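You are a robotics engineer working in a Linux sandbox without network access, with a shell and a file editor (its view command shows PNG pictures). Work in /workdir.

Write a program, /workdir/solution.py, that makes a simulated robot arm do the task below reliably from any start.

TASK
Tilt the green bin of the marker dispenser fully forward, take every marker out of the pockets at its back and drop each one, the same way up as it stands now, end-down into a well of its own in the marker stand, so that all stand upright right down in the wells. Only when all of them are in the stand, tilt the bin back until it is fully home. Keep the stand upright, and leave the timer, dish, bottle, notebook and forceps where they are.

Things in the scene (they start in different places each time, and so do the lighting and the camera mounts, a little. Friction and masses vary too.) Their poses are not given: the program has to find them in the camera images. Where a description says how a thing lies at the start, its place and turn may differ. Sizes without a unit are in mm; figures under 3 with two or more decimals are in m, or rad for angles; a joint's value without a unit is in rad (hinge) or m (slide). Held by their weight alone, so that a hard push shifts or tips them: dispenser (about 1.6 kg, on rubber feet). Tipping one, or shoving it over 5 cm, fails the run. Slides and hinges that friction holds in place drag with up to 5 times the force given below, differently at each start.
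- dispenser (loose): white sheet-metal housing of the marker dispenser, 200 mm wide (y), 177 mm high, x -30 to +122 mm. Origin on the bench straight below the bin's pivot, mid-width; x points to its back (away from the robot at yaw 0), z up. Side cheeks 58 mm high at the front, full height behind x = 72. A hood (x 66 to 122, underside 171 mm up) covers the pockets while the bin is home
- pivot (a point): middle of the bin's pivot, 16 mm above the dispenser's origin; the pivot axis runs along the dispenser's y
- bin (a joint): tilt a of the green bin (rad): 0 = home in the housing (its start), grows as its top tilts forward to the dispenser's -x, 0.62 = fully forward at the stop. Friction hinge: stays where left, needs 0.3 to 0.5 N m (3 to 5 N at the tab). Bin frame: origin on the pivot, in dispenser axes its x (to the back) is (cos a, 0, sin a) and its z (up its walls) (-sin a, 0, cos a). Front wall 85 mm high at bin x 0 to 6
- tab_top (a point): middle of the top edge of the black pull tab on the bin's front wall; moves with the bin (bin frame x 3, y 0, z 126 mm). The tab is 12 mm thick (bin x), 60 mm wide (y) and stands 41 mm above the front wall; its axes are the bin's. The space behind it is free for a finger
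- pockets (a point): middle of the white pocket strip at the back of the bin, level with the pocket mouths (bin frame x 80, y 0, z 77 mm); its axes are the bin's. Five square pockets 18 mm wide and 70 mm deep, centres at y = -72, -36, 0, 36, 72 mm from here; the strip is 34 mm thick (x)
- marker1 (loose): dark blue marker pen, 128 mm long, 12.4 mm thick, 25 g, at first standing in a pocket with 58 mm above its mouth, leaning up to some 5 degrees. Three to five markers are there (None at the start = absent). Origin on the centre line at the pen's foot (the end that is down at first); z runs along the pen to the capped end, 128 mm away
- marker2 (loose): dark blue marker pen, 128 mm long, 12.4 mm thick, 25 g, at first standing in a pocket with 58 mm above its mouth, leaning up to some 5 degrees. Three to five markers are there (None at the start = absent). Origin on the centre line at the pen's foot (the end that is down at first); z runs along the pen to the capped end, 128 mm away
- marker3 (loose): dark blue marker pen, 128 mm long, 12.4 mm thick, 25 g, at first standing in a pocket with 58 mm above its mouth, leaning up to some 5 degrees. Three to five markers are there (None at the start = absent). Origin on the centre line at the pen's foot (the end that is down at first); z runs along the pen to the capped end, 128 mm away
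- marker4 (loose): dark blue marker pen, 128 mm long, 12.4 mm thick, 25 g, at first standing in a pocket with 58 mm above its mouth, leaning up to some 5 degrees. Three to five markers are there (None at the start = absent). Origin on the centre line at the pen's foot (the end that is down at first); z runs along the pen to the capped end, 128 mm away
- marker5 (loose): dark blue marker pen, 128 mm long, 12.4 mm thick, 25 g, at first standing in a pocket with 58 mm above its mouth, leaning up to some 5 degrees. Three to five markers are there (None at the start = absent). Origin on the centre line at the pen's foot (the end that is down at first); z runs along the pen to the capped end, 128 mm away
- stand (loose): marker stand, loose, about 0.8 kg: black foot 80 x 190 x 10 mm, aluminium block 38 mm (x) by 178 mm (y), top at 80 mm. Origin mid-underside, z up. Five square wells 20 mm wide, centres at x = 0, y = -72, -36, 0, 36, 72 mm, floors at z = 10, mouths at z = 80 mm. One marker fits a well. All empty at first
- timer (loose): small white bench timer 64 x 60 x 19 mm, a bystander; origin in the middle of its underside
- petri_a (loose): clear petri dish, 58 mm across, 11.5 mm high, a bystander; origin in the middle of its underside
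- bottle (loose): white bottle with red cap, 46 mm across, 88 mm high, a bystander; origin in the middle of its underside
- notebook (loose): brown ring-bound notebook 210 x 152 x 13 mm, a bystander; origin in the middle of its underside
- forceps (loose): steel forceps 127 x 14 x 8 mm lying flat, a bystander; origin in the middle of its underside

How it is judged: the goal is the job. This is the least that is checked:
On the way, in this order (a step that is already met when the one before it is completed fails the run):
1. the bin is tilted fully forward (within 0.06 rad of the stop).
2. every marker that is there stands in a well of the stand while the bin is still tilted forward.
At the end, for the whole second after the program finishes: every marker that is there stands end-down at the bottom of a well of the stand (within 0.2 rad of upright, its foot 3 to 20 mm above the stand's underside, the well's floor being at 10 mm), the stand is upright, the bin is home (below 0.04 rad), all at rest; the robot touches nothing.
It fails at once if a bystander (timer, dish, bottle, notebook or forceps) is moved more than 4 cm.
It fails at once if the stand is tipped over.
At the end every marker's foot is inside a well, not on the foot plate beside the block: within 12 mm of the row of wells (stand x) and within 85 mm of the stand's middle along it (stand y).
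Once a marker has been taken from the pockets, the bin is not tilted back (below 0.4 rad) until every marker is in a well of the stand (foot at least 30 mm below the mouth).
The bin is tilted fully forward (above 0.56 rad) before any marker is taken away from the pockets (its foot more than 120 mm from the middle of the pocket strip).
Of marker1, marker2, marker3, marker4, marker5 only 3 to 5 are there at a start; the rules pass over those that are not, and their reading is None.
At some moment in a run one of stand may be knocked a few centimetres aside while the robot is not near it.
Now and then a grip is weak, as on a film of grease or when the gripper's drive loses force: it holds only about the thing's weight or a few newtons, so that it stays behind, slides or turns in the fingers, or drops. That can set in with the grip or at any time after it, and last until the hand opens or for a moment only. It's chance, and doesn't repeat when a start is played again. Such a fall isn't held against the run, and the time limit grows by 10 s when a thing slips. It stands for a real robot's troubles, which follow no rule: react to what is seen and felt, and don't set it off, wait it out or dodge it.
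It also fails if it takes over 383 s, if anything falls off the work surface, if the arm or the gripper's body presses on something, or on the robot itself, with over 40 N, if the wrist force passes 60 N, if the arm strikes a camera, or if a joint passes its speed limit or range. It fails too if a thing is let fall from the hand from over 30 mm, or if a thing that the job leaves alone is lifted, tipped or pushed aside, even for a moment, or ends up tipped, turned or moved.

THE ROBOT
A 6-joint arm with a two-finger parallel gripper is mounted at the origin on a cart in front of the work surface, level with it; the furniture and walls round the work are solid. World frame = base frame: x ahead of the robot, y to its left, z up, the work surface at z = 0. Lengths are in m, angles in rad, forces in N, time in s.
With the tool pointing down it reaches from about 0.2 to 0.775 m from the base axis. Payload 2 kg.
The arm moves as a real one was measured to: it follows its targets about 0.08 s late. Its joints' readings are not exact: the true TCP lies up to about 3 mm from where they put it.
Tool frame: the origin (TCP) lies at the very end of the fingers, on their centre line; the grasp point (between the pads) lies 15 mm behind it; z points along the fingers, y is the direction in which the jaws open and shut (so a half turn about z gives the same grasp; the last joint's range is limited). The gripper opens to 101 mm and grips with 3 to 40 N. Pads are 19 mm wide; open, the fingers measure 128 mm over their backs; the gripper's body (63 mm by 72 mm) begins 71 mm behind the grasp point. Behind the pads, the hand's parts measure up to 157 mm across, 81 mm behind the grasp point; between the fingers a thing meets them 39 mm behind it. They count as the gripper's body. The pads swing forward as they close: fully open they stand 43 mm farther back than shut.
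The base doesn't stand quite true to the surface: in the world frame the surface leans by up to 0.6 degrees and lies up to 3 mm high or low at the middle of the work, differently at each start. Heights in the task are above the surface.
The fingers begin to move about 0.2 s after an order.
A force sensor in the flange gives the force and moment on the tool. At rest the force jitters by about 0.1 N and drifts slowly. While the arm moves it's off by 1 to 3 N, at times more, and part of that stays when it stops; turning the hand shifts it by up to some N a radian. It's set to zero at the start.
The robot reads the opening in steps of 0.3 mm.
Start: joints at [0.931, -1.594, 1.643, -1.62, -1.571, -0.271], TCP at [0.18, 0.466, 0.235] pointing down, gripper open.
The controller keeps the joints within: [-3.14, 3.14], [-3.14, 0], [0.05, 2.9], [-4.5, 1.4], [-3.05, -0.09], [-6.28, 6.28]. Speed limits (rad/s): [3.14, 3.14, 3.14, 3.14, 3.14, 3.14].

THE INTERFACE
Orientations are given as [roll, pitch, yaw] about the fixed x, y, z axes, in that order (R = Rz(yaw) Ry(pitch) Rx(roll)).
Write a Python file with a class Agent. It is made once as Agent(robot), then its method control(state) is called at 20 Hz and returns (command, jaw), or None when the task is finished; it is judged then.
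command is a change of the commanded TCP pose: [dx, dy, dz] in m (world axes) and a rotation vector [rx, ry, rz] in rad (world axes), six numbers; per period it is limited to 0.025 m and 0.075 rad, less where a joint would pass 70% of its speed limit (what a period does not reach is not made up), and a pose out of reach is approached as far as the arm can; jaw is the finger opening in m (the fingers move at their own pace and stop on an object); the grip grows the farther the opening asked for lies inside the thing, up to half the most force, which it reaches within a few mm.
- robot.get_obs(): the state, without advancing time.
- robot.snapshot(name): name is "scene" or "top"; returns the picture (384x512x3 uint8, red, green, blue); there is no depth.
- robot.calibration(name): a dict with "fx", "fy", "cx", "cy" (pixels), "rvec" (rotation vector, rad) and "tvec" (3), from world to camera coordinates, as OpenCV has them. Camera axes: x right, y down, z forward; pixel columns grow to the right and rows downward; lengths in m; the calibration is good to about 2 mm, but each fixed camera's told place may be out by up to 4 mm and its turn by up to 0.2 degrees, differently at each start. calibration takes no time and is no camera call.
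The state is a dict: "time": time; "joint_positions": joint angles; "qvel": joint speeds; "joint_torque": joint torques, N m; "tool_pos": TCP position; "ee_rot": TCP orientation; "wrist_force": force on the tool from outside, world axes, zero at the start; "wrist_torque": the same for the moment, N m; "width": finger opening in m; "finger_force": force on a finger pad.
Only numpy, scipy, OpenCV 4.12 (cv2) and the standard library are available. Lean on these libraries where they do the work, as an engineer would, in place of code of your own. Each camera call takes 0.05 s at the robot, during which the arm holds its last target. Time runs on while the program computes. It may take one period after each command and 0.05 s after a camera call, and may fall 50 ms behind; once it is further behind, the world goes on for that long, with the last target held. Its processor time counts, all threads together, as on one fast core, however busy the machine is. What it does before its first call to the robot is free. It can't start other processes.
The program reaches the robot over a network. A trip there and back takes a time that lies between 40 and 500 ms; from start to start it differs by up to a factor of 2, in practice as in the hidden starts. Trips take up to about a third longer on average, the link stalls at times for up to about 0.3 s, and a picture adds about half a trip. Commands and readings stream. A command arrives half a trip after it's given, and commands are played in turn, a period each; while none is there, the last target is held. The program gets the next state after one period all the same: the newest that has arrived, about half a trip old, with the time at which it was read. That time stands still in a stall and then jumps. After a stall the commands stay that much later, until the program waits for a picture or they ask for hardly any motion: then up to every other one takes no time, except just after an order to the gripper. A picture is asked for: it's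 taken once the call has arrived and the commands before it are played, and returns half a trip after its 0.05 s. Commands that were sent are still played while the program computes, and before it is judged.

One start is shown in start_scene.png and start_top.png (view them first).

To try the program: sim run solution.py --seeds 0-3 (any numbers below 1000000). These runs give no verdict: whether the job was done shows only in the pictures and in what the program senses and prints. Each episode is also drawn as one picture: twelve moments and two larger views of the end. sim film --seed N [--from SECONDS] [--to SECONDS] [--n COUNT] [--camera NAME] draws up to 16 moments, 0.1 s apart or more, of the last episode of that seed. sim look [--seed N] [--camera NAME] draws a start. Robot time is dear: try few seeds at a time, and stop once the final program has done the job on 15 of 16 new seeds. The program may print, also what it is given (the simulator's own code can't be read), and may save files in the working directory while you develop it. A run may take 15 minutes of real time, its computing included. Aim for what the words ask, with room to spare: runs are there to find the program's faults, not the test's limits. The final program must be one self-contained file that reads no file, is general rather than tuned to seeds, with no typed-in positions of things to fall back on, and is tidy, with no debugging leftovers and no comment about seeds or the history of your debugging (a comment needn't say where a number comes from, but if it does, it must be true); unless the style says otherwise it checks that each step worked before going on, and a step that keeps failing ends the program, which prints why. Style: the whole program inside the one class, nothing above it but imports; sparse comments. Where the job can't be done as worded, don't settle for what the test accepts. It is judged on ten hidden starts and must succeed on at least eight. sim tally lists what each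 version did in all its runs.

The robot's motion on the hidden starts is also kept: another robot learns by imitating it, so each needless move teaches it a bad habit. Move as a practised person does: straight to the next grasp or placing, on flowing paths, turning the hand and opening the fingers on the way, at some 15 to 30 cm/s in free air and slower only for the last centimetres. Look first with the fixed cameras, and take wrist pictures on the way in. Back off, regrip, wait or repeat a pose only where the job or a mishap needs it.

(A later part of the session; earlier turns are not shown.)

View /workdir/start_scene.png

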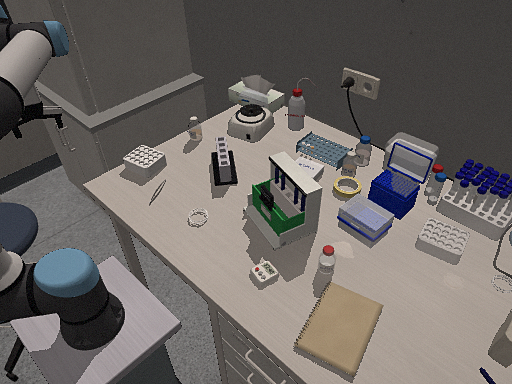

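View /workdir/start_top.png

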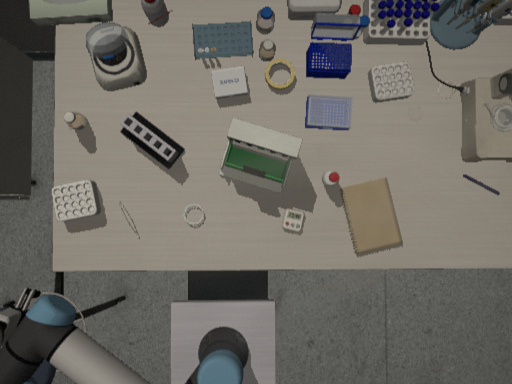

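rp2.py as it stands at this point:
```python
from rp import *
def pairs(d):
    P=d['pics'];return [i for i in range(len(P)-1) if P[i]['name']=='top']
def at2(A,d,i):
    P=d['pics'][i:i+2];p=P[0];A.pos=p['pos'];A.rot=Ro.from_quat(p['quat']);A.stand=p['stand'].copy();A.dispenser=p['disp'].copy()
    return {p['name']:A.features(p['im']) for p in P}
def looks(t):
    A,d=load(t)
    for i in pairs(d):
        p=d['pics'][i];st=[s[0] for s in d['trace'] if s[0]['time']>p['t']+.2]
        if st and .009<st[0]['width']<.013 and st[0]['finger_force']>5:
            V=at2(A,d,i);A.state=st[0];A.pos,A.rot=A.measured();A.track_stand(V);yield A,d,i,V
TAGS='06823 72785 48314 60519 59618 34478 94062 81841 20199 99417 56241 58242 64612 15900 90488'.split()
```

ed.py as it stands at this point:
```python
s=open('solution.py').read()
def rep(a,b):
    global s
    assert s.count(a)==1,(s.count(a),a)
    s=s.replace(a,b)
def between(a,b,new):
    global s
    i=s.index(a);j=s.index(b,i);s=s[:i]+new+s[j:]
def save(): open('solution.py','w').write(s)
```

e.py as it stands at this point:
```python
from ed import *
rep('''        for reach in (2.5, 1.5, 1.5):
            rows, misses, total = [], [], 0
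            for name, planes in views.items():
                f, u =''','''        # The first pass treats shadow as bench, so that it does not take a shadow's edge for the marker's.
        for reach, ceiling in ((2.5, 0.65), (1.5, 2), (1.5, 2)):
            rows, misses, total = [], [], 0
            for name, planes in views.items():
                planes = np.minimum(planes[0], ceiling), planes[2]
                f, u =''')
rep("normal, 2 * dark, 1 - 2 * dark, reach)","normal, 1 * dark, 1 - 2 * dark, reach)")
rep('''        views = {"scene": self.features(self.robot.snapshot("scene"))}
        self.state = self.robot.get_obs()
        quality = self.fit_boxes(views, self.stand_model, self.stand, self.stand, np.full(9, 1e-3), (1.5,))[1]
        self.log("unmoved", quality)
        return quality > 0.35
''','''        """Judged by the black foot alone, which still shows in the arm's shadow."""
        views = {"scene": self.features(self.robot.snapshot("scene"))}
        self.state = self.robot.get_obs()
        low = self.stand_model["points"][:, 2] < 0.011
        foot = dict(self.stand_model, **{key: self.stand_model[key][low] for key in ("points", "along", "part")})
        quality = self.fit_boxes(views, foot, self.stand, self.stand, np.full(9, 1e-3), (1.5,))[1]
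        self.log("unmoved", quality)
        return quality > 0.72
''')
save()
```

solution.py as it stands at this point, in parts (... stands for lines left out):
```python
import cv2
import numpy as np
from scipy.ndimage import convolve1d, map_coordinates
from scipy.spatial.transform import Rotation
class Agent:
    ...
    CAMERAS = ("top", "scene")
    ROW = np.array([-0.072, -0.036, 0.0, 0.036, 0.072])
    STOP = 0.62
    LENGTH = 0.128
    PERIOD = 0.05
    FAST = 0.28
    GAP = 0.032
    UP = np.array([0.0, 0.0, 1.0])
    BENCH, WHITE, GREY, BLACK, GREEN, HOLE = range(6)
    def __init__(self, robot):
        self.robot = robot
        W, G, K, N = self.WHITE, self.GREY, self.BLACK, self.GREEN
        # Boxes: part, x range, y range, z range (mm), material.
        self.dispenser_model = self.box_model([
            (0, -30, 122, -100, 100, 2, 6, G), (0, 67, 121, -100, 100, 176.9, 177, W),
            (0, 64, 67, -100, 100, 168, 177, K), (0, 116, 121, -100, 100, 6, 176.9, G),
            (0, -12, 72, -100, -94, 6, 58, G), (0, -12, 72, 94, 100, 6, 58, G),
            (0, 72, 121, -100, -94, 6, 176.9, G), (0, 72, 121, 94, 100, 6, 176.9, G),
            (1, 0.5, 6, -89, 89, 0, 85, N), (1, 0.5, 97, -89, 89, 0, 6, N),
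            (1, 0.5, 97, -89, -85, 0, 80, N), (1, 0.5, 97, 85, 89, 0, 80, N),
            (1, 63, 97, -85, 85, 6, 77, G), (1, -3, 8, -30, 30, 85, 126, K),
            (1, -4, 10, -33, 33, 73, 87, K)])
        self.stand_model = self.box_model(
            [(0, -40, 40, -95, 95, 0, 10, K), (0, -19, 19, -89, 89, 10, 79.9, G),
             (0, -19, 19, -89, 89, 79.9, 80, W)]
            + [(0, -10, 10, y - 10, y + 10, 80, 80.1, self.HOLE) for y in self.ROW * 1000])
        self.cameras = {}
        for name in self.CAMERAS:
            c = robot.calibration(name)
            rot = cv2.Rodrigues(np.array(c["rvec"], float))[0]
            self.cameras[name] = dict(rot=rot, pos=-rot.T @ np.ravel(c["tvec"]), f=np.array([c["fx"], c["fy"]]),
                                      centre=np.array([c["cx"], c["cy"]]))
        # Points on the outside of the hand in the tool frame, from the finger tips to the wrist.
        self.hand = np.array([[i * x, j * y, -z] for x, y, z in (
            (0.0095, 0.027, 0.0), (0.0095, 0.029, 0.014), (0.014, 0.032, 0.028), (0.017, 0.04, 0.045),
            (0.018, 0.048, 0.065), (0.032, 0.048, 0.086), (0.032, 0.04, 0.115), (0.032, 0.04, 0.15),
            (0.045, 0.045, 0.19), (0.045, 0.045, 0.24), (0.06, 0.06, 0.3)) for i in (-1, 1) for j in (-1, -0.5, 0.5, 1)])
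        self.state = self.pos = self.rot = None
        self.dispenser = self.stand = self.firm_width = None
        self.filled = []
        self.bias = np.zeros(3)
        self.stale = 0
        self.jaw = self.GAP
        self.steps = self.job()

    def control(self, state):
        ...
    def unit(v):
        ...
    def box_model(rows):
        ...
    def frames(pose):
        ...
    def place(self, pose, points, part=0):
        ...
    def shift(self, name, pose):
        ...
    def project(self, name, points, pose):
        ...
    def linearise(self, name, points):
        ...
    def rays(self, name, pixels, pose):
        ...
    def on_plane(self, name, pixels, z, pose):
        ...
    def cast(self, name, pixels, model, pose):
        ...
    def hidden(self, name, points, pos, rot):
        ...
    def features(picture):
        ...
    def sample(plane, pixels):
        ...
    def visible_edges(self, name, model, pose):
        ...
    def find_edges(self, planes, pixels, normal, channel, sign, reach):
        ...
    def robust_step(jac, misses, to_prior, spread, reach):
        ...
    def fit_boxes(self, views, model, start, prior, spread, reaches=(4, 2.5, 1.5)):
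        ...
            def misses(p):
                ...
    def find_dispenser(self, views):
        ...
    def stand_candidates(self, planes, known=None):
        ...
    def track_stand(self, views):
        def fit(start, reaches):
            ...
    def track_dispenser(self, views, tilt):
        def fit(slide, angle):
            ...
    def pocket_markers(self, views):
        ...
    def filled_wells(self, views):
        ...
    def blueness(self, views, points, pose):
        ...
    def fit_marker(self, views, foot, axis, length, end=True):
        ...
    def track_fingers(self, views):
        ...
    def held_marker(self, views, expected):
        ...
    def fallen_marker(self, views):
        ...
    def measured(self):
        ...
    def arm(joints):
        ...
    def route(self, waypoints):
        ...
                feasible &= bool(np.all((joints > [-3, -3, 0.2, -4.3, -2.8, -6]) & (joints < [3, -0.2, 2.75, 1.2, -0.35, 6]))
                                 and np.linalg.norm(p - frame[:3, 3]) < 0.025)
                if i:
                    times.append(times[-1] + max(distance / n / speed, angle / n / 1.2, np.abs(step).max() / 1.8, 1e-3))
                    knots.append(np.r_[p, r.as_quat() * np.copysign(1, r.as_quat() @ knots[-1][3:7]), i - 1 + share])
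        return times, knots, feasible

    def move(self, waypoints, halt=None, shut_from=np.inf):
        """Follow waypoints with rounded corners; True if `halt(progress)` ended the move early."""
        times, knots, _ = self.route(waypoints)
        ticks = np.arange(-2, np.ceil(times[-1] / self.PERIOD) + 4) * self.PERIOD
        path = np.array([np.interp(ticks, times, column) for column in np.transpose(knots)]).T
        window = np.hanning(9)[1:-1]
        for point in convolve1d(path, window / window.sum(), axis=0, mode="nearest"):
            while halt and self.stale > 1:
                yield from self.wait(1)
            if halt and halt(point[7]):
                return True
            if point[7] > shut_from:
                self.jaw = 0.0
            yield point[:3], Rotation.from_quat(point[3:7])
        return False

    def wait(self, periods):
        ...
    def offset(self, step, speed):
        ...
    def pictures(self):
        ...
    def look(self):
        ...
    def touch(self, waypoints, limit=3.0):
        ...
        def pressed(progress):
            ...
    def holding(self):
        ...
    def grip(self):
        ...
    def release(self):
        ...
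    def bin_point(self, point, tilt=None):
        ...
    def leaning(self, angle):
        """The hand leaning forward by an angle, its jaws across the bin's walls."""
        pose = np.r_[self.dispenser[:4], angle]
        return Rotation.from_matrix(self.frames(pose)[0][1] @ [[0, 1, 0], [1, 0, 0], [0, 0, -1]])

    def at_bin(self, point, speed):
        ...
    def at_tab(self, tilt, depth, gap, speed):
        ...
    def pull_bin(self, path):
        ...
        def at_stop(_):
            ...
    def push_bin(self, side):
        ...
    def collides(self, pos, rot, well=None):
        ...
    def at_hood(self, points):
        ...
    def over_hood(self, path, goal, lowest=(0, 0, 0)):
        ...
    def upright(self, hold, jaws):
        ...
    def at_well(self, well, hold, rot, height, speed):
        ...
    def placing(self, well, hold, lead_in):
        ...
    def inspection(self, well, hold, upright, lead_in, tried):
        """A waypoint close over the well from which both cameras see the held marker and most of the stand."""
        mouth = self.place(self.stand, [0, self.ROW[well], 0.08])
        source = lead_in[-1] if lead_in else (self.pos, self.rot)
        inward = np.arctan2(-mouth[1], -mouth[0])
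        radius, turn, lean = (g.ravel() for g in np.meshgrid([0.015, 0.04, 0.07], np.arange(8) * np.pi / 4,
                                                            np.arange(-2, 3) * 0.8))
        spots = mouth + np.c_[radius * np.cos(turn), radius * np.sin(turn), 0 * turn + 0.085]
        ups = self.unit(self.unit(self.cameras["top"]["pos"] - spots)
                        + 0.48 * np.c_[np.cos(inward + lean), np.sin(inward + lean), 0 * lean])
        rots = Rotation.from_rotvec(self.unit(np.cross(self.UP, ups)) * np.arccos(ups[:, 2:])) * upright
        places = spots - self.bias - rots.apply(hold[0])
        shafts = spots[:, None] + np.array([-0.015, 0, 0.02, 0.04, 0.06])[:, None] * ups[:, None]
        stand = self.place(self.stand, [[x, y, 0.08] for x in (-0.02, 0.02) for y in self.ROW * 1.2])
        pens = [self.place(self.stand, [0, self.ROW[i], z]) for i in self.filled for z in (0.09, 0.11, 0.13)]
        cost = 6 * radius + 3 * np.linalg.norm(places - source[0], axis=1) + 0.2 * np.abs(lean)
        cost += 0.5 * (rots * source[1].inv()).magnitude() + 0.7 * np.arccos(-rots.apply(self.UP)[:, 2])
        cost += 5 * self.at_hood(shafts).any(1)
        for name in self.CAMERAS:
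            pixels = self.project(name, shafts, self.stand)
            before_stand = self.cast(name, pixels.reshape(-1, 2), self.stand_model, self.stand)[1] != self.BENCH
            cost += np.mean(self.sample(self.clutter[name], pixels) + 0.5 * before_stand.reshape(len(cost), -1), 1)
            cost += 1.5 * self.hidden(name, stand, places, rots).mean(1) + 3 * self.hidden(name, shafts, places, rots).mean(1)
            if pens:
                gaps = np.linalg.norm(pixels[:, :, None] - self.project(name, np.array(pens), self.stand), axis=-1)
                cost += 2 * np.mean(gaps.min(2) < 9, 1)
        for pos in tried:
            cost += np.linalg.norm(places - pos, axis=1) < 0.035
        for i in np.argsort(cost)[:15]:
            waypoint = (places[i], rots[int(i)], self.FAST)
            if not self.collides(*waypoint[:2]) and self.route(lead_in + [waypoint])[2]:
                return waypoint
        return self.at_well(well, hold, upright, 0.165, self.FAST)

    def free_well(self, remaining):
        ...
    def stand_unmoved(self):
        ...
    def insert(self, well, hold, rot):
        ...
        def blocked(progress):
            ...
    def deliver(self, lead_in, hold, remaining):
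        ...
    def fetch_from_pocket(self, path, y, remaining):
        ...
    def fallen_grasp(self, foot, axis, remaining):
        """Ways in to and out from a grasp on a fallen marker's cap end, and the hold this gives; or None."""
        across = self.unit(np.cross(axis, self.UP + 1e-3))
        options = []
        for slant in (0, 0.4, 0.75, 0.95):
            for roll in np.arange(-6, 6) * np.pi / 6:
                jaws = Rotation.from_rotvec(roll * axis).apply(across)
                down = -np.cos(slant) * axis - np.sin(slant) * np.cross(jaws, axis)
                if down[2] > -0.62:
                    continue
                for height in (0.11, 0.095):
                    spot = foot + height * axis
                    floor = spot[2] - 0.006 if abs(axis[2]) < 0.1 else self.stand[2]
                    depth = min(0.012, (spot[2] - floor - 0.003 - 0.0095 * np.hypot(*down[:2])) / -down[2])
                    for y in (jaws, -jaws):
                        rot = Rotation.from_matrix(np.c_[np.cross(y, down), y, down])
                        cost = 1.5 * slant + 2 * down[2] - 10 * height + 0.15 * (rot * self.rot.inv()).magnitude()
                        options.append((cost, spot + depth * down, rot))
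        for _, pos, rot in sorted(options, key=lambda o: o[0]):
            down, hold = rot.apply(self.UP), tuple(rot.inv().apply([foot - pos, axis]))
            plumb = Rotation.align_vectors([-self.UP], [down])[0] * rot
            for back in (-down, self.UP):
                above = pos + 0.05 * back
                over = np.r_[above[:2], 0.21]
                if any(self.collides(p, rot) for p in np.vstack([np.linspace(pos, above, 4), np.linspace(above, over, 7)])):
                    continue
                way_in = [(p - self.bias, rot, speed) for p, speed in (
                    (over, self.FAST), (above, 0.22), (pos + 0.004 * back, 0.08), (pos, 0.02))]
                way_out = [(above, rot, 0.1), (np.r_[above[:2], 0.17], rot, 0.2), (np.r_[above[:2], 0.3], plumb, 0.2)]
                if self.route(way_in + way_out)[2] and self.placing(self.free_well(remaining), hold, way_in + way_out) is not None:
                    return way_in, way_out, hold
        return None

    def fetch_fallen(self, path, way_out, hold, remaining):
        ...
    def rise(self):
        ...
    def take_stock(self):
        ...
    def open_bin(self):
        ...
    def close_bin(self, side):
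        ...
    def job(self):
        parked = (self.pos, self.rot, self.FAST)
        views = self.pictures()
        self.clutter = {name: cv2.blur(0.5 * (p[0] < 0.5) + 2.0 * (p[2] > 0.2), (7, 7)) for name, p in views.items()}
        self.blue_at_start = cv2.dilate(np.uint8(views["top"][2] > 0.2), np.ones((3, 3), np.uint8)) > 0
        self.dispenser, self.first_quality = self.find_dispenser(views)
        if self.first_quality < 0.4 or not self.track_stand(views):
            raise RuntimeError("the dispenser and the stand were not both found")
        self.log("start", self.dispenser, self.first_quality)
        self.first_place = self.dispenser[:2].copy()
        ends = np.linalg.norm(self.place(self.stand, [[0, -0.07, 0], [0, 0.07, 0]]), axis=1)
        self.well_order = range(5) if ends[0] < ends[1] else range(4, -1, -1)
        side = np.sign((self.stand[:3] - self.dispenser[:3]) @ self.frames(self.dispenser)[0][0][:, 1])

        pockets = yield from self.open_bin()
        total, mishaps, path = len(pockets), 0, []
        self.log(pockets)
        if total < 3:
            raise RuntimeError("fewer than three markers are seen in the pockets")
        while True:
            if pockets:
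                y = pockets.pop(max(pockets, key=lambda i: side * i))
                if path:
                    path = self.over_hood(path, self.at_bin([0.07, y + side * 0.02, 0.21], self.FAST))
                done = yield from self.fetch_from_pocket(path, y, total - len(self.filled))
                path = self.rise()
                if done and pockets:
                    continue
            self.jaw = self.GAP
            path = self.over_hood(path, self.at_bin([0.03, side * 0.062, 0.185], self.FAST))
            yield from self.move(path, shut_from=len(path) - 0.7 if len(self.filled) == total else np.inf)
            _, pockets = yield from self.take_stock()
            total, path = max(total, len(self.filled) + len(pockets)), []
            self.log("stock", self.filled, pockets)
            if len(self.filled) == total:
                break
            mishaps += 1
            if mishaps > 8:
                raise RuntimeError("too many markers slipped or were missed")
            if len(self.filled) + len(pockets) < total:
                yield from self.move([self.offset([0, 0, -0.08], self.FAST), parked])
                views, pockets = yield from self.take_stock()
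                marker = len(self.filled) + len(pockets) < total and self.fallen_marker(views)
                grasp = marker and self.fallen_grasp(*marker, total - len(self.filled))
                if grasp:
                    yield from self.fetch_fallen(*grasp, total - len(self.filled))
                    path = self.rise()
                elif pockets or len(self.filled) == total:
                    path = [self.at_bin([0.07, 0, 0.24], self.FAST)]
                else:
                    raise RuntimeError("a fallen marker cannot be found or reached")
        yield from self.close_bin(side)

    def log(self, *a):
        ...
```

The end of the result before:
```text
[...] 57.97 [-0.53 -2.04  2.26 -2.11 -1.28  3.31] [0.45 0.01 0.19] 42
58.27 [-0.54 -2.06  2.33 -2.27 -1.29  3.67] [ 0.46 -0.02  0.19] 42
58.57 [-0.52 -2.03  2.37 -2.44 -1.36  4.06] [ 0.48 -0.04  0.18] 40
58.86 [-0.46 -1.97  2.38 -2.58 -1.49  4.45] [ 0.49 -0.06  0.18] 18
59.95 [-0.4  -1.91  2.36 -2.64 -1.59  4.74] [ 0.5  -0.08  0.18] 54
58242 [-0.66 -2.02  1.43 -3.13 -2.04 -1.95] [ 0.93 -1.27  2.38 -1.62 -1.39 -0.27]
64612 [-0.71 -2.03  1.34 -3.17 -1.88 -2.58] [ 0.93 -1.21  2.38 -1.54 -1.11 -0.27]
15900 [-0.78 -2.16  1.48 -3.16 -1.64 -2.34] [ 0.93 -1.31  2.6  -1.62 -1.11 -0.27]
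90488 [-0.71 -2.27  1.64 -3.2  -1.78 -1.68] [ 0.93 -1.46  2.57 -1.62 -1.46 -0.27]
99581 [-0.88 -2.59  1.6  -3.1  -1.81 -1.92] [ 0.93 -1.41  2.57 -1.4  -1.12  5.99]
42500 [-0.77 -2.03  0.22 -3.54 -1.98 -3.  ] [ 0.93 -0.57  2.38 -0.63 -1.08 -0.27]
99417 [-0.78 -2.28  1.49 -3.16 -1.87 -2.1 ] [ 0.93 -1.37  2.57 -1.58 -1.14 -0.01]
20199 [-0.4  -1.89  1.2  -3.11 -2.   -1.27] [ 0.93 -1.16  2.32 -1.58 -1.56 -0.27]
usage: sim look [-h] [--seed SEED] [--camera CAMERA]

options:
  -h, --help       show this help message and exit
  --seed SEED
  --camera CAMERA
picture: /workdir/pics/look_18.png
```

```bash
cd /workdir && mkdir -p lk && time (for s in $(seq 200 239); do p=$(sim look --seed $s --camera top | awk '{print $2}'); cp $p lk/$s.png; done); python3 -c "
import cv2;print(cv2.imread('/workdir/lk/200.png').shape)"
```

```text
(384, 512, 3)

real	1m57.240s
user	0m1.401s
sys	0m0.405s
```

```bash
cd /workdir && cat > lay.py <<'E'
from rp2 import *
import glob
A,d=load('99581');p=d['pics'][0];A.pos=p['pos'];A.rot=Ro.from_quat(p['quat']);ims=[]
for f in sorted(glob.glob('lk/*.png')):
    im=cv2.imread(f)[...,::-1];V={'top':A.features(im)};A.stand=None
    D,q=A.find_dispenser(V);ok=A.track_stand(V)
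    r,g,b=cv2.split(im.astype(np.float32));m=((r-np.maximum(g,b))/(r+g+b+40)>.25).astype(np.uint8)
    n,l,s,c=cv2.connectedComponentsWithStats(m);P=A.on_plane('top',c[1:],.088,np.zeros(9));k=(s[1:,4]>25)&(P[:,0]<.7)
    loc=(P[k]-D[:3])@A.frames(D)[0][0]
    print(f,D[[0,1,3]].round(2),'%.2f'%q,A.stand[[0,1,3]].round(2) if ok else None,'bottle',P[k][:,:2].round(3),loc[:,:2].round(3),s[1:,4][k])
    ims.append(im[60:340,60:460,::-1])
cv2.imwrite('z1.png',np.vstack([np.hstack(ims[i:i+5]) for i in range(0,40,5)]))
E
python3 lay.py
```

View /workdir/z1.png

```text
lk/200.png [ 0.57 -0.05  0.03] 0.57 [0.65 0.16 1.51] bottle [[ 0.529 -0.302]] [[-0.05  -0.247]] [67]
lk/201.png [ 0.52 -0.06  0.37] 0.46 [0.52 0.21 1.45] bottle [[ 0.503 -0.295]] [[-0.1   -0.214]] [63]
lk/202.png [ 0.5  -0.04  0.36] 0.80 [0.49 0.25 1.68] bottle [[ 0.561 -0.317]] [[-0.041 -0.277]] [63]
lk/203.png [ 0.5  -0.05 -0.58] 0.65 [0.67 0.17 0.94] bottle [[ 0.57 -0.31]] [[ 0.199 -0.181]] [65]
lk/204.png [ 0.5  -0.08  0.04] 0.66 [0.52 0.19 0.  ] bottle [[ 0.502 -0.283]] [[-0.01 -0.2 ]] [67]
lk/205.png [0.55 0.01 0.27] 0.71 [0.61 0.28 2.67] bottle [[ 0.537 -0.37 ]] [[-0.118 -0.362]] [64]
lk/206.png [ 0.51 -0.07 -0.49] 0.51 [0.65 0.11 2.43] bottle [[ 0.458 -0.221]] [[ 0.025 -0.16 ]] [54]
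lk/207.png [ 0.52 -0.14  0.18] 0.59 [0.55 0.19 1.49] bottle [[ 0.538 -0.325]] [[-0.018 -0.18 ]] [66]
lk/208.png [ 0.56  0.06 -0.16] 0.60 [0.62 0.24 1.13] bottle [[ 0.555 -0.281]] [[ 0.046 -0.34 ]] [63]
lk/209.png [ 0.44  0.19 -0.29] 0.74 [ 0.59 -0.11  2.9 ] bottle [[ 0.515 -0.288]] [[ 0.206 -0.438]] [58]
lk/210.png [ 0.45  0.18 -0.27] 0.53 [ 0.6  -0.05  2.59] bottle [[ 0.565 -0.273]] [[ 0.237 -0.399]] [63]
lk/211.png [0.5  0.25 0.4 ] 0.73 [ 0.58 -0.12  1.57] bottle [[ 0.524 -0.279]] [[-0.181 -0.494]] [58]
lk/212.png [0.47 0.09 0.22] 0.54 [ 0.61 -0.1   2.15] bottle [[ 0.544 -0.313]] [[-0.017 -0.411]] [57]
lk/213.png [0.56 0.16 0.11] 0.56 [ 0.49 -0.16  1.66] bottle [[ 0.546 -0.325]] [[-0.068 -0.479]] [57]
lk/214.png [ 0.48 -0.16  0.3 ] 0.66 [0.56 0.23 2.92] bottle [[ 0.528 -0.378]] [[-0.018 -0.219]] [61]
lk/215.png [ 0.51 -0.12  0.22] 0.93 [0.5  0.19 2.27] bottle [[ 0.538 -0.309]] [[-0.011 -0.189]] [68]
lk/216.png [ 0.57 -0.02 -0.02] 0.52 [0.58 0.23 0.91] bottle [[ 0.554 -0.322]] [[-0.012 -0.307]] [64]
lk/217.png [ 0.49 -0.01 -0.08] 0.59 [0.5  0.28 1.33] bottle [[ 0.591 -0.249]] [[ 0.12  -0.233]] [56]
lk/218.png [ 0.57 -0.02 -0.25] 0.62 [0.64 0.25 0.76] bottle [[ 0.513 -0.326]] [[ 0.02  -0.315]] [66]
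lk/219.png [0.56 0.21 0.34] 0.45 [ 0.6  -0.03  0.43] bottle [[ 0.555 -0.285]] [[-0.172 -0.461]] [60]
lk/220.png [0.51 0.18 0.25] 0.78 [ 0.58 -0.12  2.52] bottle [[ 0.554 -0.337]] [[-0.086 -0.516]] [52]
lk/221.png [ 0.5  -0.14 -0.5 ] 0.53 [0.56 0.28 1.09] bottle [[ 0.589 -0.336]] [[ 0.169 -0.129]] [55]
lk/222.png [0.48 0.23 0.38] 0.64 [ 0.62 -0.14  2.61] bottle [[ 0.522 -0.274]] [[-0.152 -0.484]] [52]
lk/223.png [0.47 0.14 0.03] 0.58 [ 0.51 -0.1   0.31] bottle [[ 0.48  -0.285]] [[-0.006 -0.421]] [64]
lk/224.png [ 0.53  0.19 -0.4 ] 0.75 [ 0.56 -0.19  0.11] bottle [[ 0.51  -0.342]] [[ 0.187 -0.501]] [57]
lk/225.png [ 0.51  0.01 -0.13] 0.59 [0.61 0.24 0.94] bottle [[ 0.515 -0.294]] [[ 0.046 -0.3  ]] [66]
lk/226.png [ 0.49 -0.08 -0.31] 0.77 [ 0.62  0.19 -0.01] bottle [[ 0.501 -0.298]] [[ 0.082 -0.206]] [60]
lk/227.png [0.5  0.24 0.62] 0.72 [ 0.48 -0.02  2.73] bottle [[ 0.48 -0.3 ]] [[-0.333 -0.431]] [58]
lk/228.png [ 0.47 -0.08  0.07] 0.82 [0.63 0.29 1.47] bottle [[ 0.575 -0.297]] [[ 0.088 -0.225]] [60]
lk/229.png [ 0.57 -0.03 -0.31] 0.44 [0.63 0.26 2.05] bottle [[ 0.546 -0.303]] [[ 0.064 -0.263]] [59]
lk/230.png [ 0.53  0.21 -0.24] 0.81 [ 0.58 -0.16  2.24] bottle [[ 0.54  -0.331]] [[ 0.14  -0.519]] [67]
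lk/231.png [0.52 0.24 0.38] 0.62 [0.52 0.06 1.76] bottle [[ 0.482 -0.254]] [[-0.213 -0.441]] [55]
lk/232.png [0.46 0.2  0.08] 0.57 [ 0.48 -0.07  2.45] bottle [[ 0.565 -0.292]] [[ 0.067 -0.503]] [63]
lk/233.png [0.57 0.22 0.17] 0.79 [ 0.45 -0.12  1.76] bottle [[ 0.566 -0.299]] [[-0.091 -0.513]] [65]
lk/234.png [ 0.51 -0.1  -0.02] 0.79 [0.66 0.21 0.4 ] bottle [[ 0.514 -0.313]] [[ 0.007 -0.212]] [63]
lk/235.png [0.5  0.14 0.01] 0.52 [ 0.5  -0.13  1.92] bottle [[ 0.472 -0.289]] [[-0.03  -0.433]] [64]
lk/236.png [0.49 0.19 0.3 ] 0.51 [ 0.46 -0.06  0.38] bottle [[ 0.525 -0.266]] [[-0.102 -0.441]] [66]
lk/237.png [ 0.47 -0.09  0.1 ] 0.64 [0.6  0.32 1.09] bottle [[ 0.546 -0.282]] [[ 0.052 -0.199]] [62]
lk/238.png [ 0.52 -0.1  -0.29] 0.61 [0.55 0.19 0.02] bottle [[ 0.538 -0.332]] [[ 0.081 -0.219]] [63]
lk/239.png [ 0.42 -0.13 -0.17] 0.59 [0.59 0.24 3.09] bottle [[ 0.504 -0.34 ]] [[ 0.118 -0.195]] [66]
```

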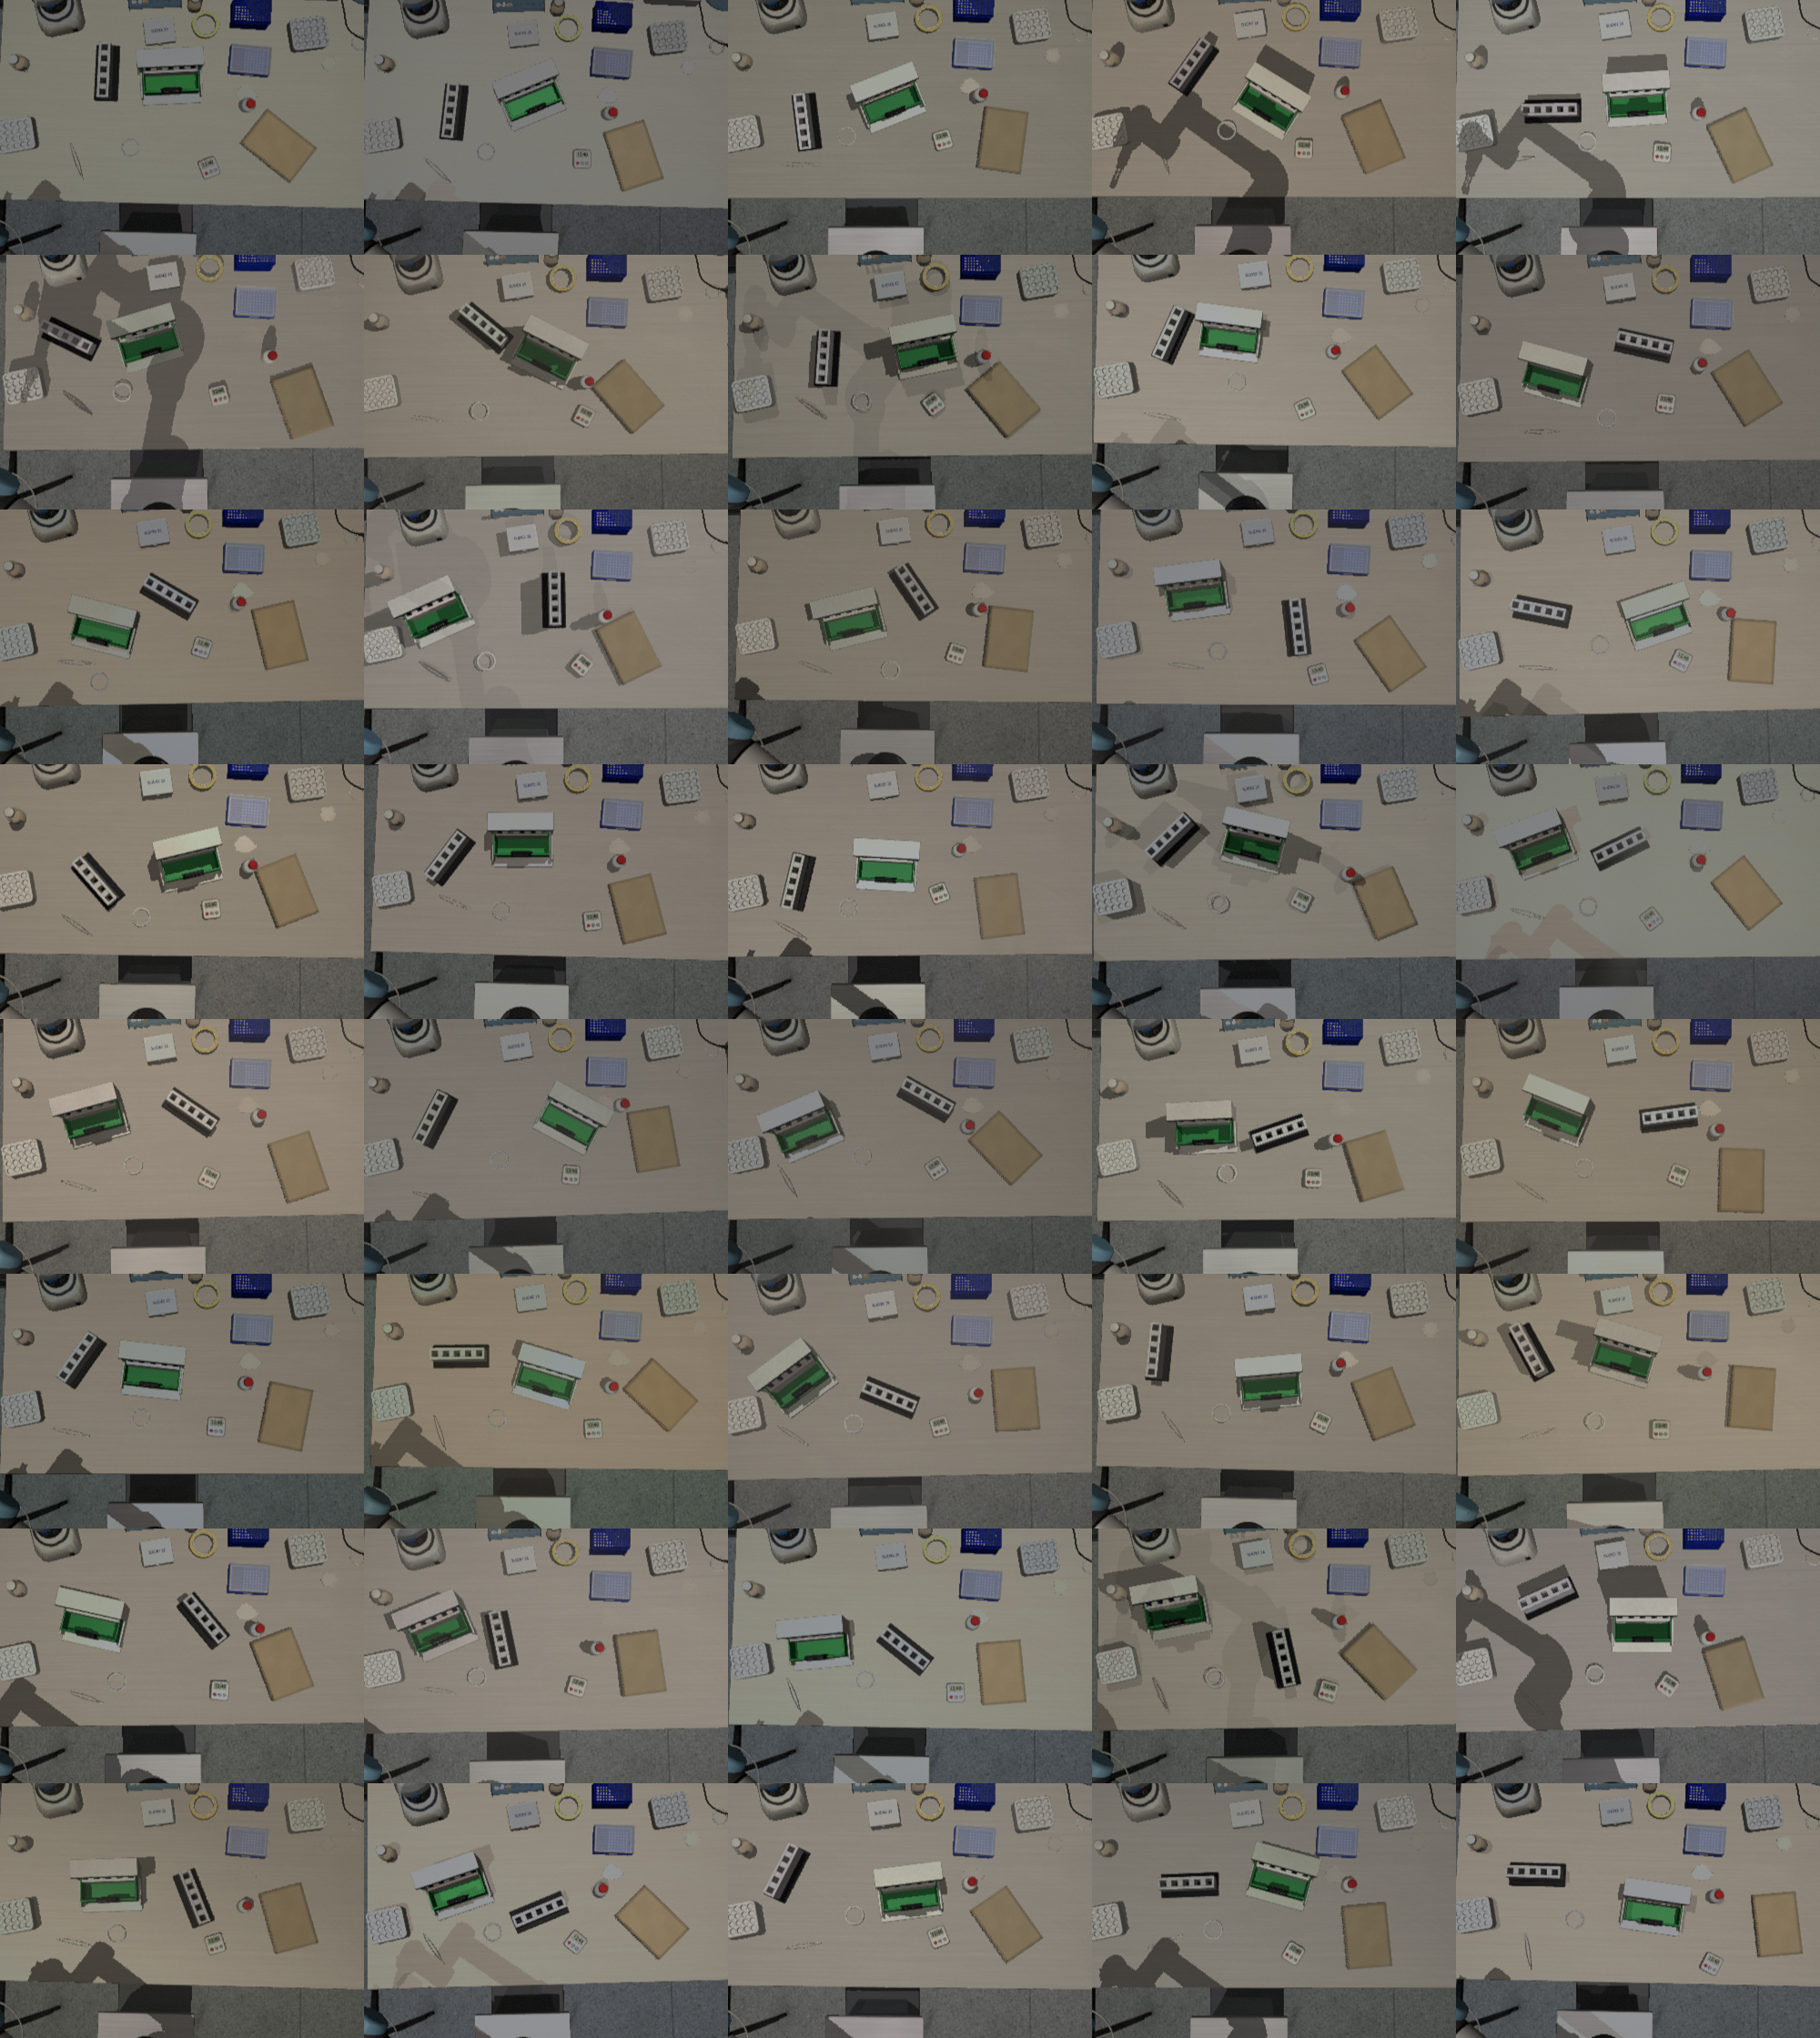

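```bash
cd /workdir && cat > e.py <<'E'
from ed import *
rep('''        pose = np.r_[self.dispenser[:4], angle]
        return Rotation.from_matrix(self.frames(pose)[0][1] @ [[0, 1, 0], [1, 0, 0], [0, 0, -1]])
''','''        tilted = self.frames(np.r_[self.dispenser[:4], angle])[0][1]
        return Rotation.from_matrix(tilted @ [[0, self.facing, 0], [self.facing, 0, 0], [0, 0, -1]])

    def back_to_bin(self, path, point):
        """The path continued to the bin; the empty hand changes its facing if that saves winding up the wrist."""
        goal = self.handier(path, self.at_bin(point, self.FAST))
        self.facing *= np.sign(goal[1].apply([0, 1, 0]) @ self.leaning(0).apply([0, 1, 0]))
        return self.over_hood(path, goal)
''')
rep('''    def move(self, waypoints''','''    def handier(self, path, goal):
        """The goal, or its twin with the hand half turned if that is much nearer or the only one in range."""
        start = path[-1][1] if path else self.rot
        twin = goal[0], goal[1] * Rotation.from_rotvec(np.pi * self.UP), goal[2]
        return min(goal, twin, key=lambda w: (w[1] * start.inv()).magnitude() + 0.9 * (w is twin)
                   + 9 * (not self.route(path + [w])[2]))

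    def move(self, waypoints''')
rep("path = self.over_hood(path, self.at_bin([0.07, y + side * 0.02, 0.21], self.FAST))","path = self.back_to_bin(path, [0.07, y + side * 0.02, 0.21])")
rep("path = self.over_hood(path, self.at_bin([0.03, side * 0.062, 0.185], self.FAST))","path = self.back_to_bin(path, [0.03, side * 0.062, 0.185])")
rep("yield from self.move([self.offset([0, 0, -0.08], self.FAST), parked])","""path = [self.offset([0, 0, -0.08], self.FAST)]
                yield from self.move(path + [self.handier(path, parked)])""")
rep("path = [self.at_bin([0.07, 0, 0.24], self.FAST)]","path = self.back_to_bin([], [0.07, 0, 0.24])")
rep("        self.stale = 0\n","        self.stale = 0\n        self.facing = 1\n")
rep("        cost += 5 * self.at_hood(shafts).any(1)\n","""        wrists = places - 0.333 * rots.apply(self.UP)
        cost += 5 * self.at_hood(shafts).any(1) + 40 * np.maximum(0.26 - np.hypot(*wrists[:, :2].T), 0)
""")
rep("for slant in (0, 0.4, 0.75, 0.95):","for slant in (0, 0.4, 0.75, 0.95, 1.2):")
save()
E
python3 e.py
python3 - <<'E'
import pickle,glob,numpy as np
np.set_printoptions(precision=2,suppress=True)
for f in sorted(glob.glob('/workdir/data/r*.pkl')):
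    try:
        p=pickle.load(open(f,'rb'))['pics'][2];print(f[-10:],p['disp'][[0,1,3]],p['stand'][[0,1,3]])
    except Exception as e:pass
E
cat > dry.py <<'E'
from rp2 import *
A0,d0=load('99581');V0={p['name']:A0.features(p['im']) for p in d0['pics'][:2]}
class Dry(Agent):
    def pictures(s):s.looks+=1;return V0
    def find_dispenser(s,v):return s.D.copy(),.9
    def track_stand(s,v):s.stand=s.S.copy();return True
    def track_dispenser(s,v,t):s.dispenser[4]=t
    def pocket_markers(s,v):return {i:s.ROW[i] for i in s.P[:len(s.P)-len(s.filled)]}
    def filled_wells(s,v):return s.filled
    def held_marker(s,v,e):
        if s.k!=len(s.filled):
            s.k=len(s.filled);a=s.rng.choice([0,0,0,.09,-.09,.4,-.4]);s.h=(np.array([-.11*np.sin(a),0,.11*np.cos(a)-.015]),np.array([np.sin(a),0,-np.cos(a)]))
        return s.h
    def stand_unmoved(s):return True
    def log(s,*a):s.ev=a[0] if isinstance(a[0],str) else s.ev
class Rob:
    def calibration(s,n):return d0['cal'][n]
    def get_obs(s):return s.st
def run(D,S,seed):
    r=Rob();A=Dry(r);A.D,A.S=D,S;A.rng=np.random.default_rng(seed);A.P=list(range(5));A.looks=0;A.k=-1;A.ev='';A.h=None
    q=np.array([0.931,-1.594,1.643,-1.62,-1.571,-0.271]);t=0;jaw=.032;Q=[];bad=set();wr=9;err=0;jq=[.032]*4
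    while True:
        F,J=A.arm(q);rot=Ro.from_matrix(F[:3,:3]);jq.append(jaw);sh=jq[-4]<.02
        r.st=dict(time=t,joint_positions=q.copy(),tool_pos=F[:3,3].copy(),ee_rot=rot.as_euler('xyz'),width=.0113 if sh else .032,finger_force=15.*sh,wrist_force=np.zeros(3))
        o=A.control(r.st);t+=.05
        if o is None:break
        jaw=o[1]
        for _ in range(3):
            F,J=A.arm(q);q=q+np.linalg.solve(J.T@J+1e-8*np.eye(6),J.T@np.r_[A.pos-F[:3,3],(A.rot*Ro.from_matrix(F[:3,:3]).inv()).as_rotvec()]).clip(-.2,.2)
        err=max(err,np.linalg.norm(A.pos-A.arm(q)[0][:3,3]));Q.append(q);wr=min(wr,np.hypot(*(F[:3,3]-.333*F[:3,2])[:2]))
        pts=A.pos+A.rot.apply(A.hand);held=sh and A.ev in('grip','insert') and len(A.filled)<5
        if held:
            h=A.h if A.k==len(A.filled) else (np.array([0,0,.095]),-A.UP);mk=A.pos+A.rot.apply(h[0]+np.outer([0,.03,.06],h[1]))
        for nm,M,P in(('disp',A.dispenser_model,A.dispenser),('stand',A.stand_model,A.stand)):
            R,O=A.frames(P)
            for w,X,mg in[('hand',pts,.004)]+([('mk',mk,.009)] if held else []):
                L=((X-O[:,None])@R)[M['box_part']];hit=np.all((L>M['lo'][:,None]-mg)&(L<M['hi'][:,None]+mg),-1).any(1)
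                if nm=='disp':
                    if w=='mk':hit[[9,12]]=False
                    if A.ev in('start','pull','stock') :hit[8:]=False
                if nm=='stand' and w=='mk':
                    l=(X[0]-O[0])@R[0]
                    if abs(l[0])<.004 and np.abs(l[1]-A.ROW).min()<.004:continue
                if hit.any():bad.add((nm,w,int(np.argmax(hit)),A.ev,len(A.filled)))
        pens=np.array([A.place(A.stand,[0,A.ROW[i],z]) for i in (A.filled if held else A.filled[:-1]) for z in(.09,.105,.12,.133)]).reshape(-1,3)
        if len(pens):
            if np.linalg.norm(pts[:,None]-pens,axis=2).min()<.012:bad.add(('pen','hand',A.ev,len(A.filled)))
            if held and np.linalg.norm(mk[:,None]-pens,axis=2).min()<.018:bad.add(('pen','mk',A.ev,len(A.filled)))
    Q=np.array(Q);return t,A.looks,wr,err,np.abs(np.diff(Q,axis=0)).max()/.05,Q[:,2].max(),Q[:,5].min(),Q[:,5].max(),bad
if __name__=='__main__':
  L=pickle.load(open('lay.pkl','rb'))
  for k in range(int(sys.argv[1]),int(sys.argv[2])):
    D,S=L[k];D=np.r_[D[0]+.02,D[1],0,D[3],np.zeros(5)];S=np.r_[S[0]+.02,S[1],0,S[3],np.zeros(5)]
    o=run(D,S,k);print(k,D[[0,1,3]].round(2),S[[0,1,3]].round(2),'t%.0f looks%d wr%.2f err%.3f v%.1f j3 %.2f j6 %.1f %.1f'%o[:-1],o[-1] or '',flush=True)
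E
sed -i "s/    ims.append(im\[60/    L.append((D,A.stand));ims.append(im[60/; s/;ims=\[\]/;ims=[];L=[]/" lay.py; echo "pickle.dump(L,open('lay.pkl','wb'))" >> lay.py; python3 lay.py >/dev/null; nproc; time python3 dry.py 0 40
```

```text
r06823.pkl [0.53 0.12 0.18] [ 0.67 -0.14  1.83]
r15900.pkl [ 0.57 -0.01  0.1 ] [0.54 0.25 2.21]
r20199.pkl [ 0.58  0.19 -0.3 ] [ 0.64 -0.06  2.22]
r34478.pkl [ 0.58 -0.09 -0.06] [0.64 0.18 2.58]
r42500.pkl [ 0.59  0.15 -0.33] [ 0.62 -0.14  0.29]
r46013.pkl [ 0.6   0.29 -0.11] [0.65 0.   0.9 ]
r48314.pkl [0.49 0.15 0.16] [ 0.62 -0.06  2.41]
r56241.pkl [0.54 0.1  0.05] [ 0.45 -0.14  2.89]
r58242.pkl [ 0.56  0.17 -0.35] [ 0.61 -0.09  2.9 ]
r59618.pkl [ 0.6   0.13 -0.11] [ 0.64 -0.08  1.47]
r60519.pkl [ 0.57  0.02 -0.41] [0.57 0.32 2.51]
r64612.pkl [ 0.59  0.16 -0.18] [ 0.6  -0.09  0.28]
r72785.pkl [ 0.5  -0.15 -0.28] [0.51 0.15 1.6 ]
r81841.pkl [ 0.5  -0.08 -0.32] [0.58 0.21 2.95]
r90488.pkl [0.53 0.19 0.03] [ 0.5  -0.15  1.72]
r94062.pkl [ 0.52  0.21 -0.02] [ 0.51 -0.11  2.81]
r99417.pkl [ 0.58 -0.08 -0.14] [0.52 0.17 1.99]
r99581.pkl [ 0.55 -0.17 -0.44] [0.45 0.18 2.44]
4
0 [ 0.59 -0.05  0.03] [0.67 0.16 1.51] t50 looks10 wr0.30 err0.000 v1.8 j3 2.58 j6 -5.4 -0.3 
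1 [ 0.54 -0.06  0.37] [0.54 0.21 1.45] t45 looks9 wr0.28 err0.000 v1.6 j3 2.55 j6 -3.2 -0.3 
2 [ 0.52 -0.04  0.36] [0.51 0.25 1.68] t46 looks9 wr0.26 err0.000 v1.7 j3 2.60 j6 -3.4 -0.3 
3 [ 0.52 -0.05 -0.58] [0.69 0.17 0.94] t47 looks10 wr0.26 err0.000 v1.8 j3 2.61 j6 -2.9 -0.3 
4 [ 0.52 -0.08  0.04] [0.54 0.19 0.  ] t44 looks9 wr0.24 err0.000 v1.8 j3 2.71 j6 -2.5 -0.3 
5 [0.57 0.01 0.27] [0.63 0.28 2.67] t45 looks9 wr0.29 err0.000 v1.9 j3 2.60 j6 -2.5 -0.3 
6 [ 0.53 -0.07 -0.49] [0.67 0.11 2.43] t42 looks9 wr0.26 err0.000 v1.9 j3 2.64 j6 -1.6 -0.3 
7 [ 0.54 -0.14  0.18] [0.57 0.19 1.49] t47 looks9 wr0.28 err0.000 v1.5 j3 2.53 j6 -3.3 -0.3 
8 [ 0.58  0.06 -0.16] [0.64 0.24 1.13] t46 looks10 wr0.31 err0.000 v1.8 j3 2.56 j6 -2.6 -0.3 {('disp', 'hand', 1, 'grip', 0), ('disp', 'hand', 1, 'insert', 0), ('disp', 'hand', 1, 'insert', 1)}
9 [ 0.46  0.19 -0.29] [ 0.61 -0.11  2.9 ] t47 looks9 wr0.27 err0.000 v1.7 j3 2.54 j6 -2.1 -0.3 
10 [ 0.47  0.18 -0.27] [ 0.62 -0.05  2.59] t44 looks9 wr0.26 err0.000 v1.6 j3 2.57 j6 -1.7 -0.3 
11 [0.52 0.25 0.4 ] [ 0.6  -0.12  1.57] t45 looks9 wr0.27 err0.000 v1.8 j3 2.64 j6 -3.8 -0.3 
12 [0.49 0.09 0.22] [ 0.63 -0.1   2.15] t45 looks9 wr0.20 err0.000 v1.8 j3 2.80 j6 -2.4 -0.3 
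13 [0.58 0.16 0.11] [ 0.51 -0.16  1.66] t48 looks9 wr0.27 err0.000 v1.8 j3 2.55 j6 -3.9 -0.3 
14 [ 0.5  -0.16  0.3 ] [0.58 0.23 2.92] t49 looks9 wr0.26 err0.000 v1.8 j3 2.48 j6 -3.2 -0.3 
15 [ 0.53 -0.12  0.22] [0.52 0.19 2.27] t47 looks9 wr0.27 err0.000 v1.8 j3 2.57 j6 -2.9 -0.3 
16 [ 0.59 -0.02 -0.02] [0.6  0.23 0.91] t45 looks9 wr0.29 err0.000 v1.6 j3 2.60 j6 -2.5 -0.3 
17 [ 0.51 -0.01 -0.08] [0.52 0.28 1.33] t47 looks9 wr0.21 err0.000 v1.6 j3 2.79 j6 -2.8 -0.3 
18 [ 0.59 -0.02 -0.25] [0.66 0.25 0.76] t44 looks9 wr0.31 err0.000 v1.6 j3 2.56 j6 -2.3 -0.3 
19 [0.58 0.21 0.34] [ 0.62 -0.03  0.43] t41 looks9 wr0.32 err0.000 v1.6 j3 2.53 j6 -2.5 -0.3 
20 [0.53 0.18 0.25] [ 0.6  -0.12  2.52] t44 looks9 wr0.26 err0.000 v1.7 j3 2.66 j6 -2.0 -0.3 
21 [ 0.52 -0.14 -0.5 ] [0.58 0.28 1.09] t48 looks9 wr0.26 err0.000 v1.8 j3 2.68 j6 -1.8 0.9 
22 [0.5  0.23 0.38] [ 0.64 -0.14  2.61] t47 looks9 wr0.25 err0.000 v1.7 j3 2.69 j6 -2.1 -0.3 
23 [0.49 0.14 0.03] [ 0.53 -0.1   0.31] t41 looks9 wr0.23 err0.000 v1.5 j3 2.74 j6 -2.5 -0.3 
24 [ 0.55  0.19 -0.4 ] [ 0.58 -0.19  0.11] t47 looks9 wr0.31 err0.000 v1.6 j3 2.32 j6 -2.5 -0.3 
25 [ 0.53  0.01 -0.13] [0.63 0.24 0.94] t44 looks9 wr0.24 err0.000 v1.8 j3 2.73 j6 -2.5 -0.3 
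26 [ 0.51 -0.08 -0.31] [ 0.64  0.19 -0.01] t44 looks9 wr0.22 err0.000 v1.8 j3 2.77 j6 -2.0 -0.3 
27 [0.52 0.24 0.62] [ 0.5  -0.02  2.73] t43 looks9 wr0.26 err0.000 v1.5 j3 2.62 j6 -2.4 -0.3 
28 [ 0.49 -0.08  0.07] [0.65 0.29 1.47] t53 looks10 wr0.21 err0.000 v1.8 j3 2.75 j6 -2.9 0.4 
29 [ 0.59 -0.03 -0.31] [0.65 0.26 2.05] t47 looks10 wr0.30 err0.000 v1.8 j3 2.56 j6 -1.5 2.9 
30 [ 0.55  0.21 -0.24] [ 0.6  -0.16  2.24] t46 looks9 wr0.30 err0.000 v1.6 j3 2.39 j6 -1.4 -0.3 
31 [0.54 0.24 0.38] [0.54 0.06 1.76] t45 looks9 wr0.28 err0.000 v1.8 j3 2.61 j6 -3.7 -0.3 
32 [0.48 0.2  0.08] [ 0.5  -0.07  2.45] t43 looks9 wr0.24 err0.000 v1.5 j3 2.69 j6 -1.7 -0.3 
33 [0.59 0.22 0.17] [ 0.47 -0.12  1.76] t47 looks9 wr0.26 err0.000 v1.7 j3 2.47 j6 -1.8 -0.3 
34 [ 0.53 -0.1  -0.02] [0.68 0.21 0.4 ] t47 looks9 wr0.25 err0.000 v1.8 j3 2.70 j6 -2.5 -0.3 
35 [0.52 0.14 0.01] [ 0.52 -0.13  1.92] t44 looks9 wr0.25 err0.000 v1.4 j3 2.68 j6 -1.8 -0.3 
36 [0.51 0.19 0.3 ] [ 0.48 -0.06  0.38] t41 looks9 wr0.25 err0.000 v1.5 j3 2.71 j6 -2.8 -0.3 
37 [ 0.49 -0.09  0.1 ] [0.62 0.32 1.09] t49 looks9 wr0.22 err0.000 v1.8 j3 2.72 j6 -2.8 -0.3 
38 [ 0.54 -0.1  -0.29] [0.57 0.19 0.02] t43 looks9 wr0.26 err0.000 v1.7 j3 2.69 j6 -2.0 -0.3 
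39 [ 0.44 -0.13 -0.17] [0.61 0.24 3.09] t49 looks9 wr0.16 err0.000 v1.8 j3 2.81 j6 -2.8 -0.3 

real	1m10.820s
user	1m11.231s
sys	0m0.168s
```

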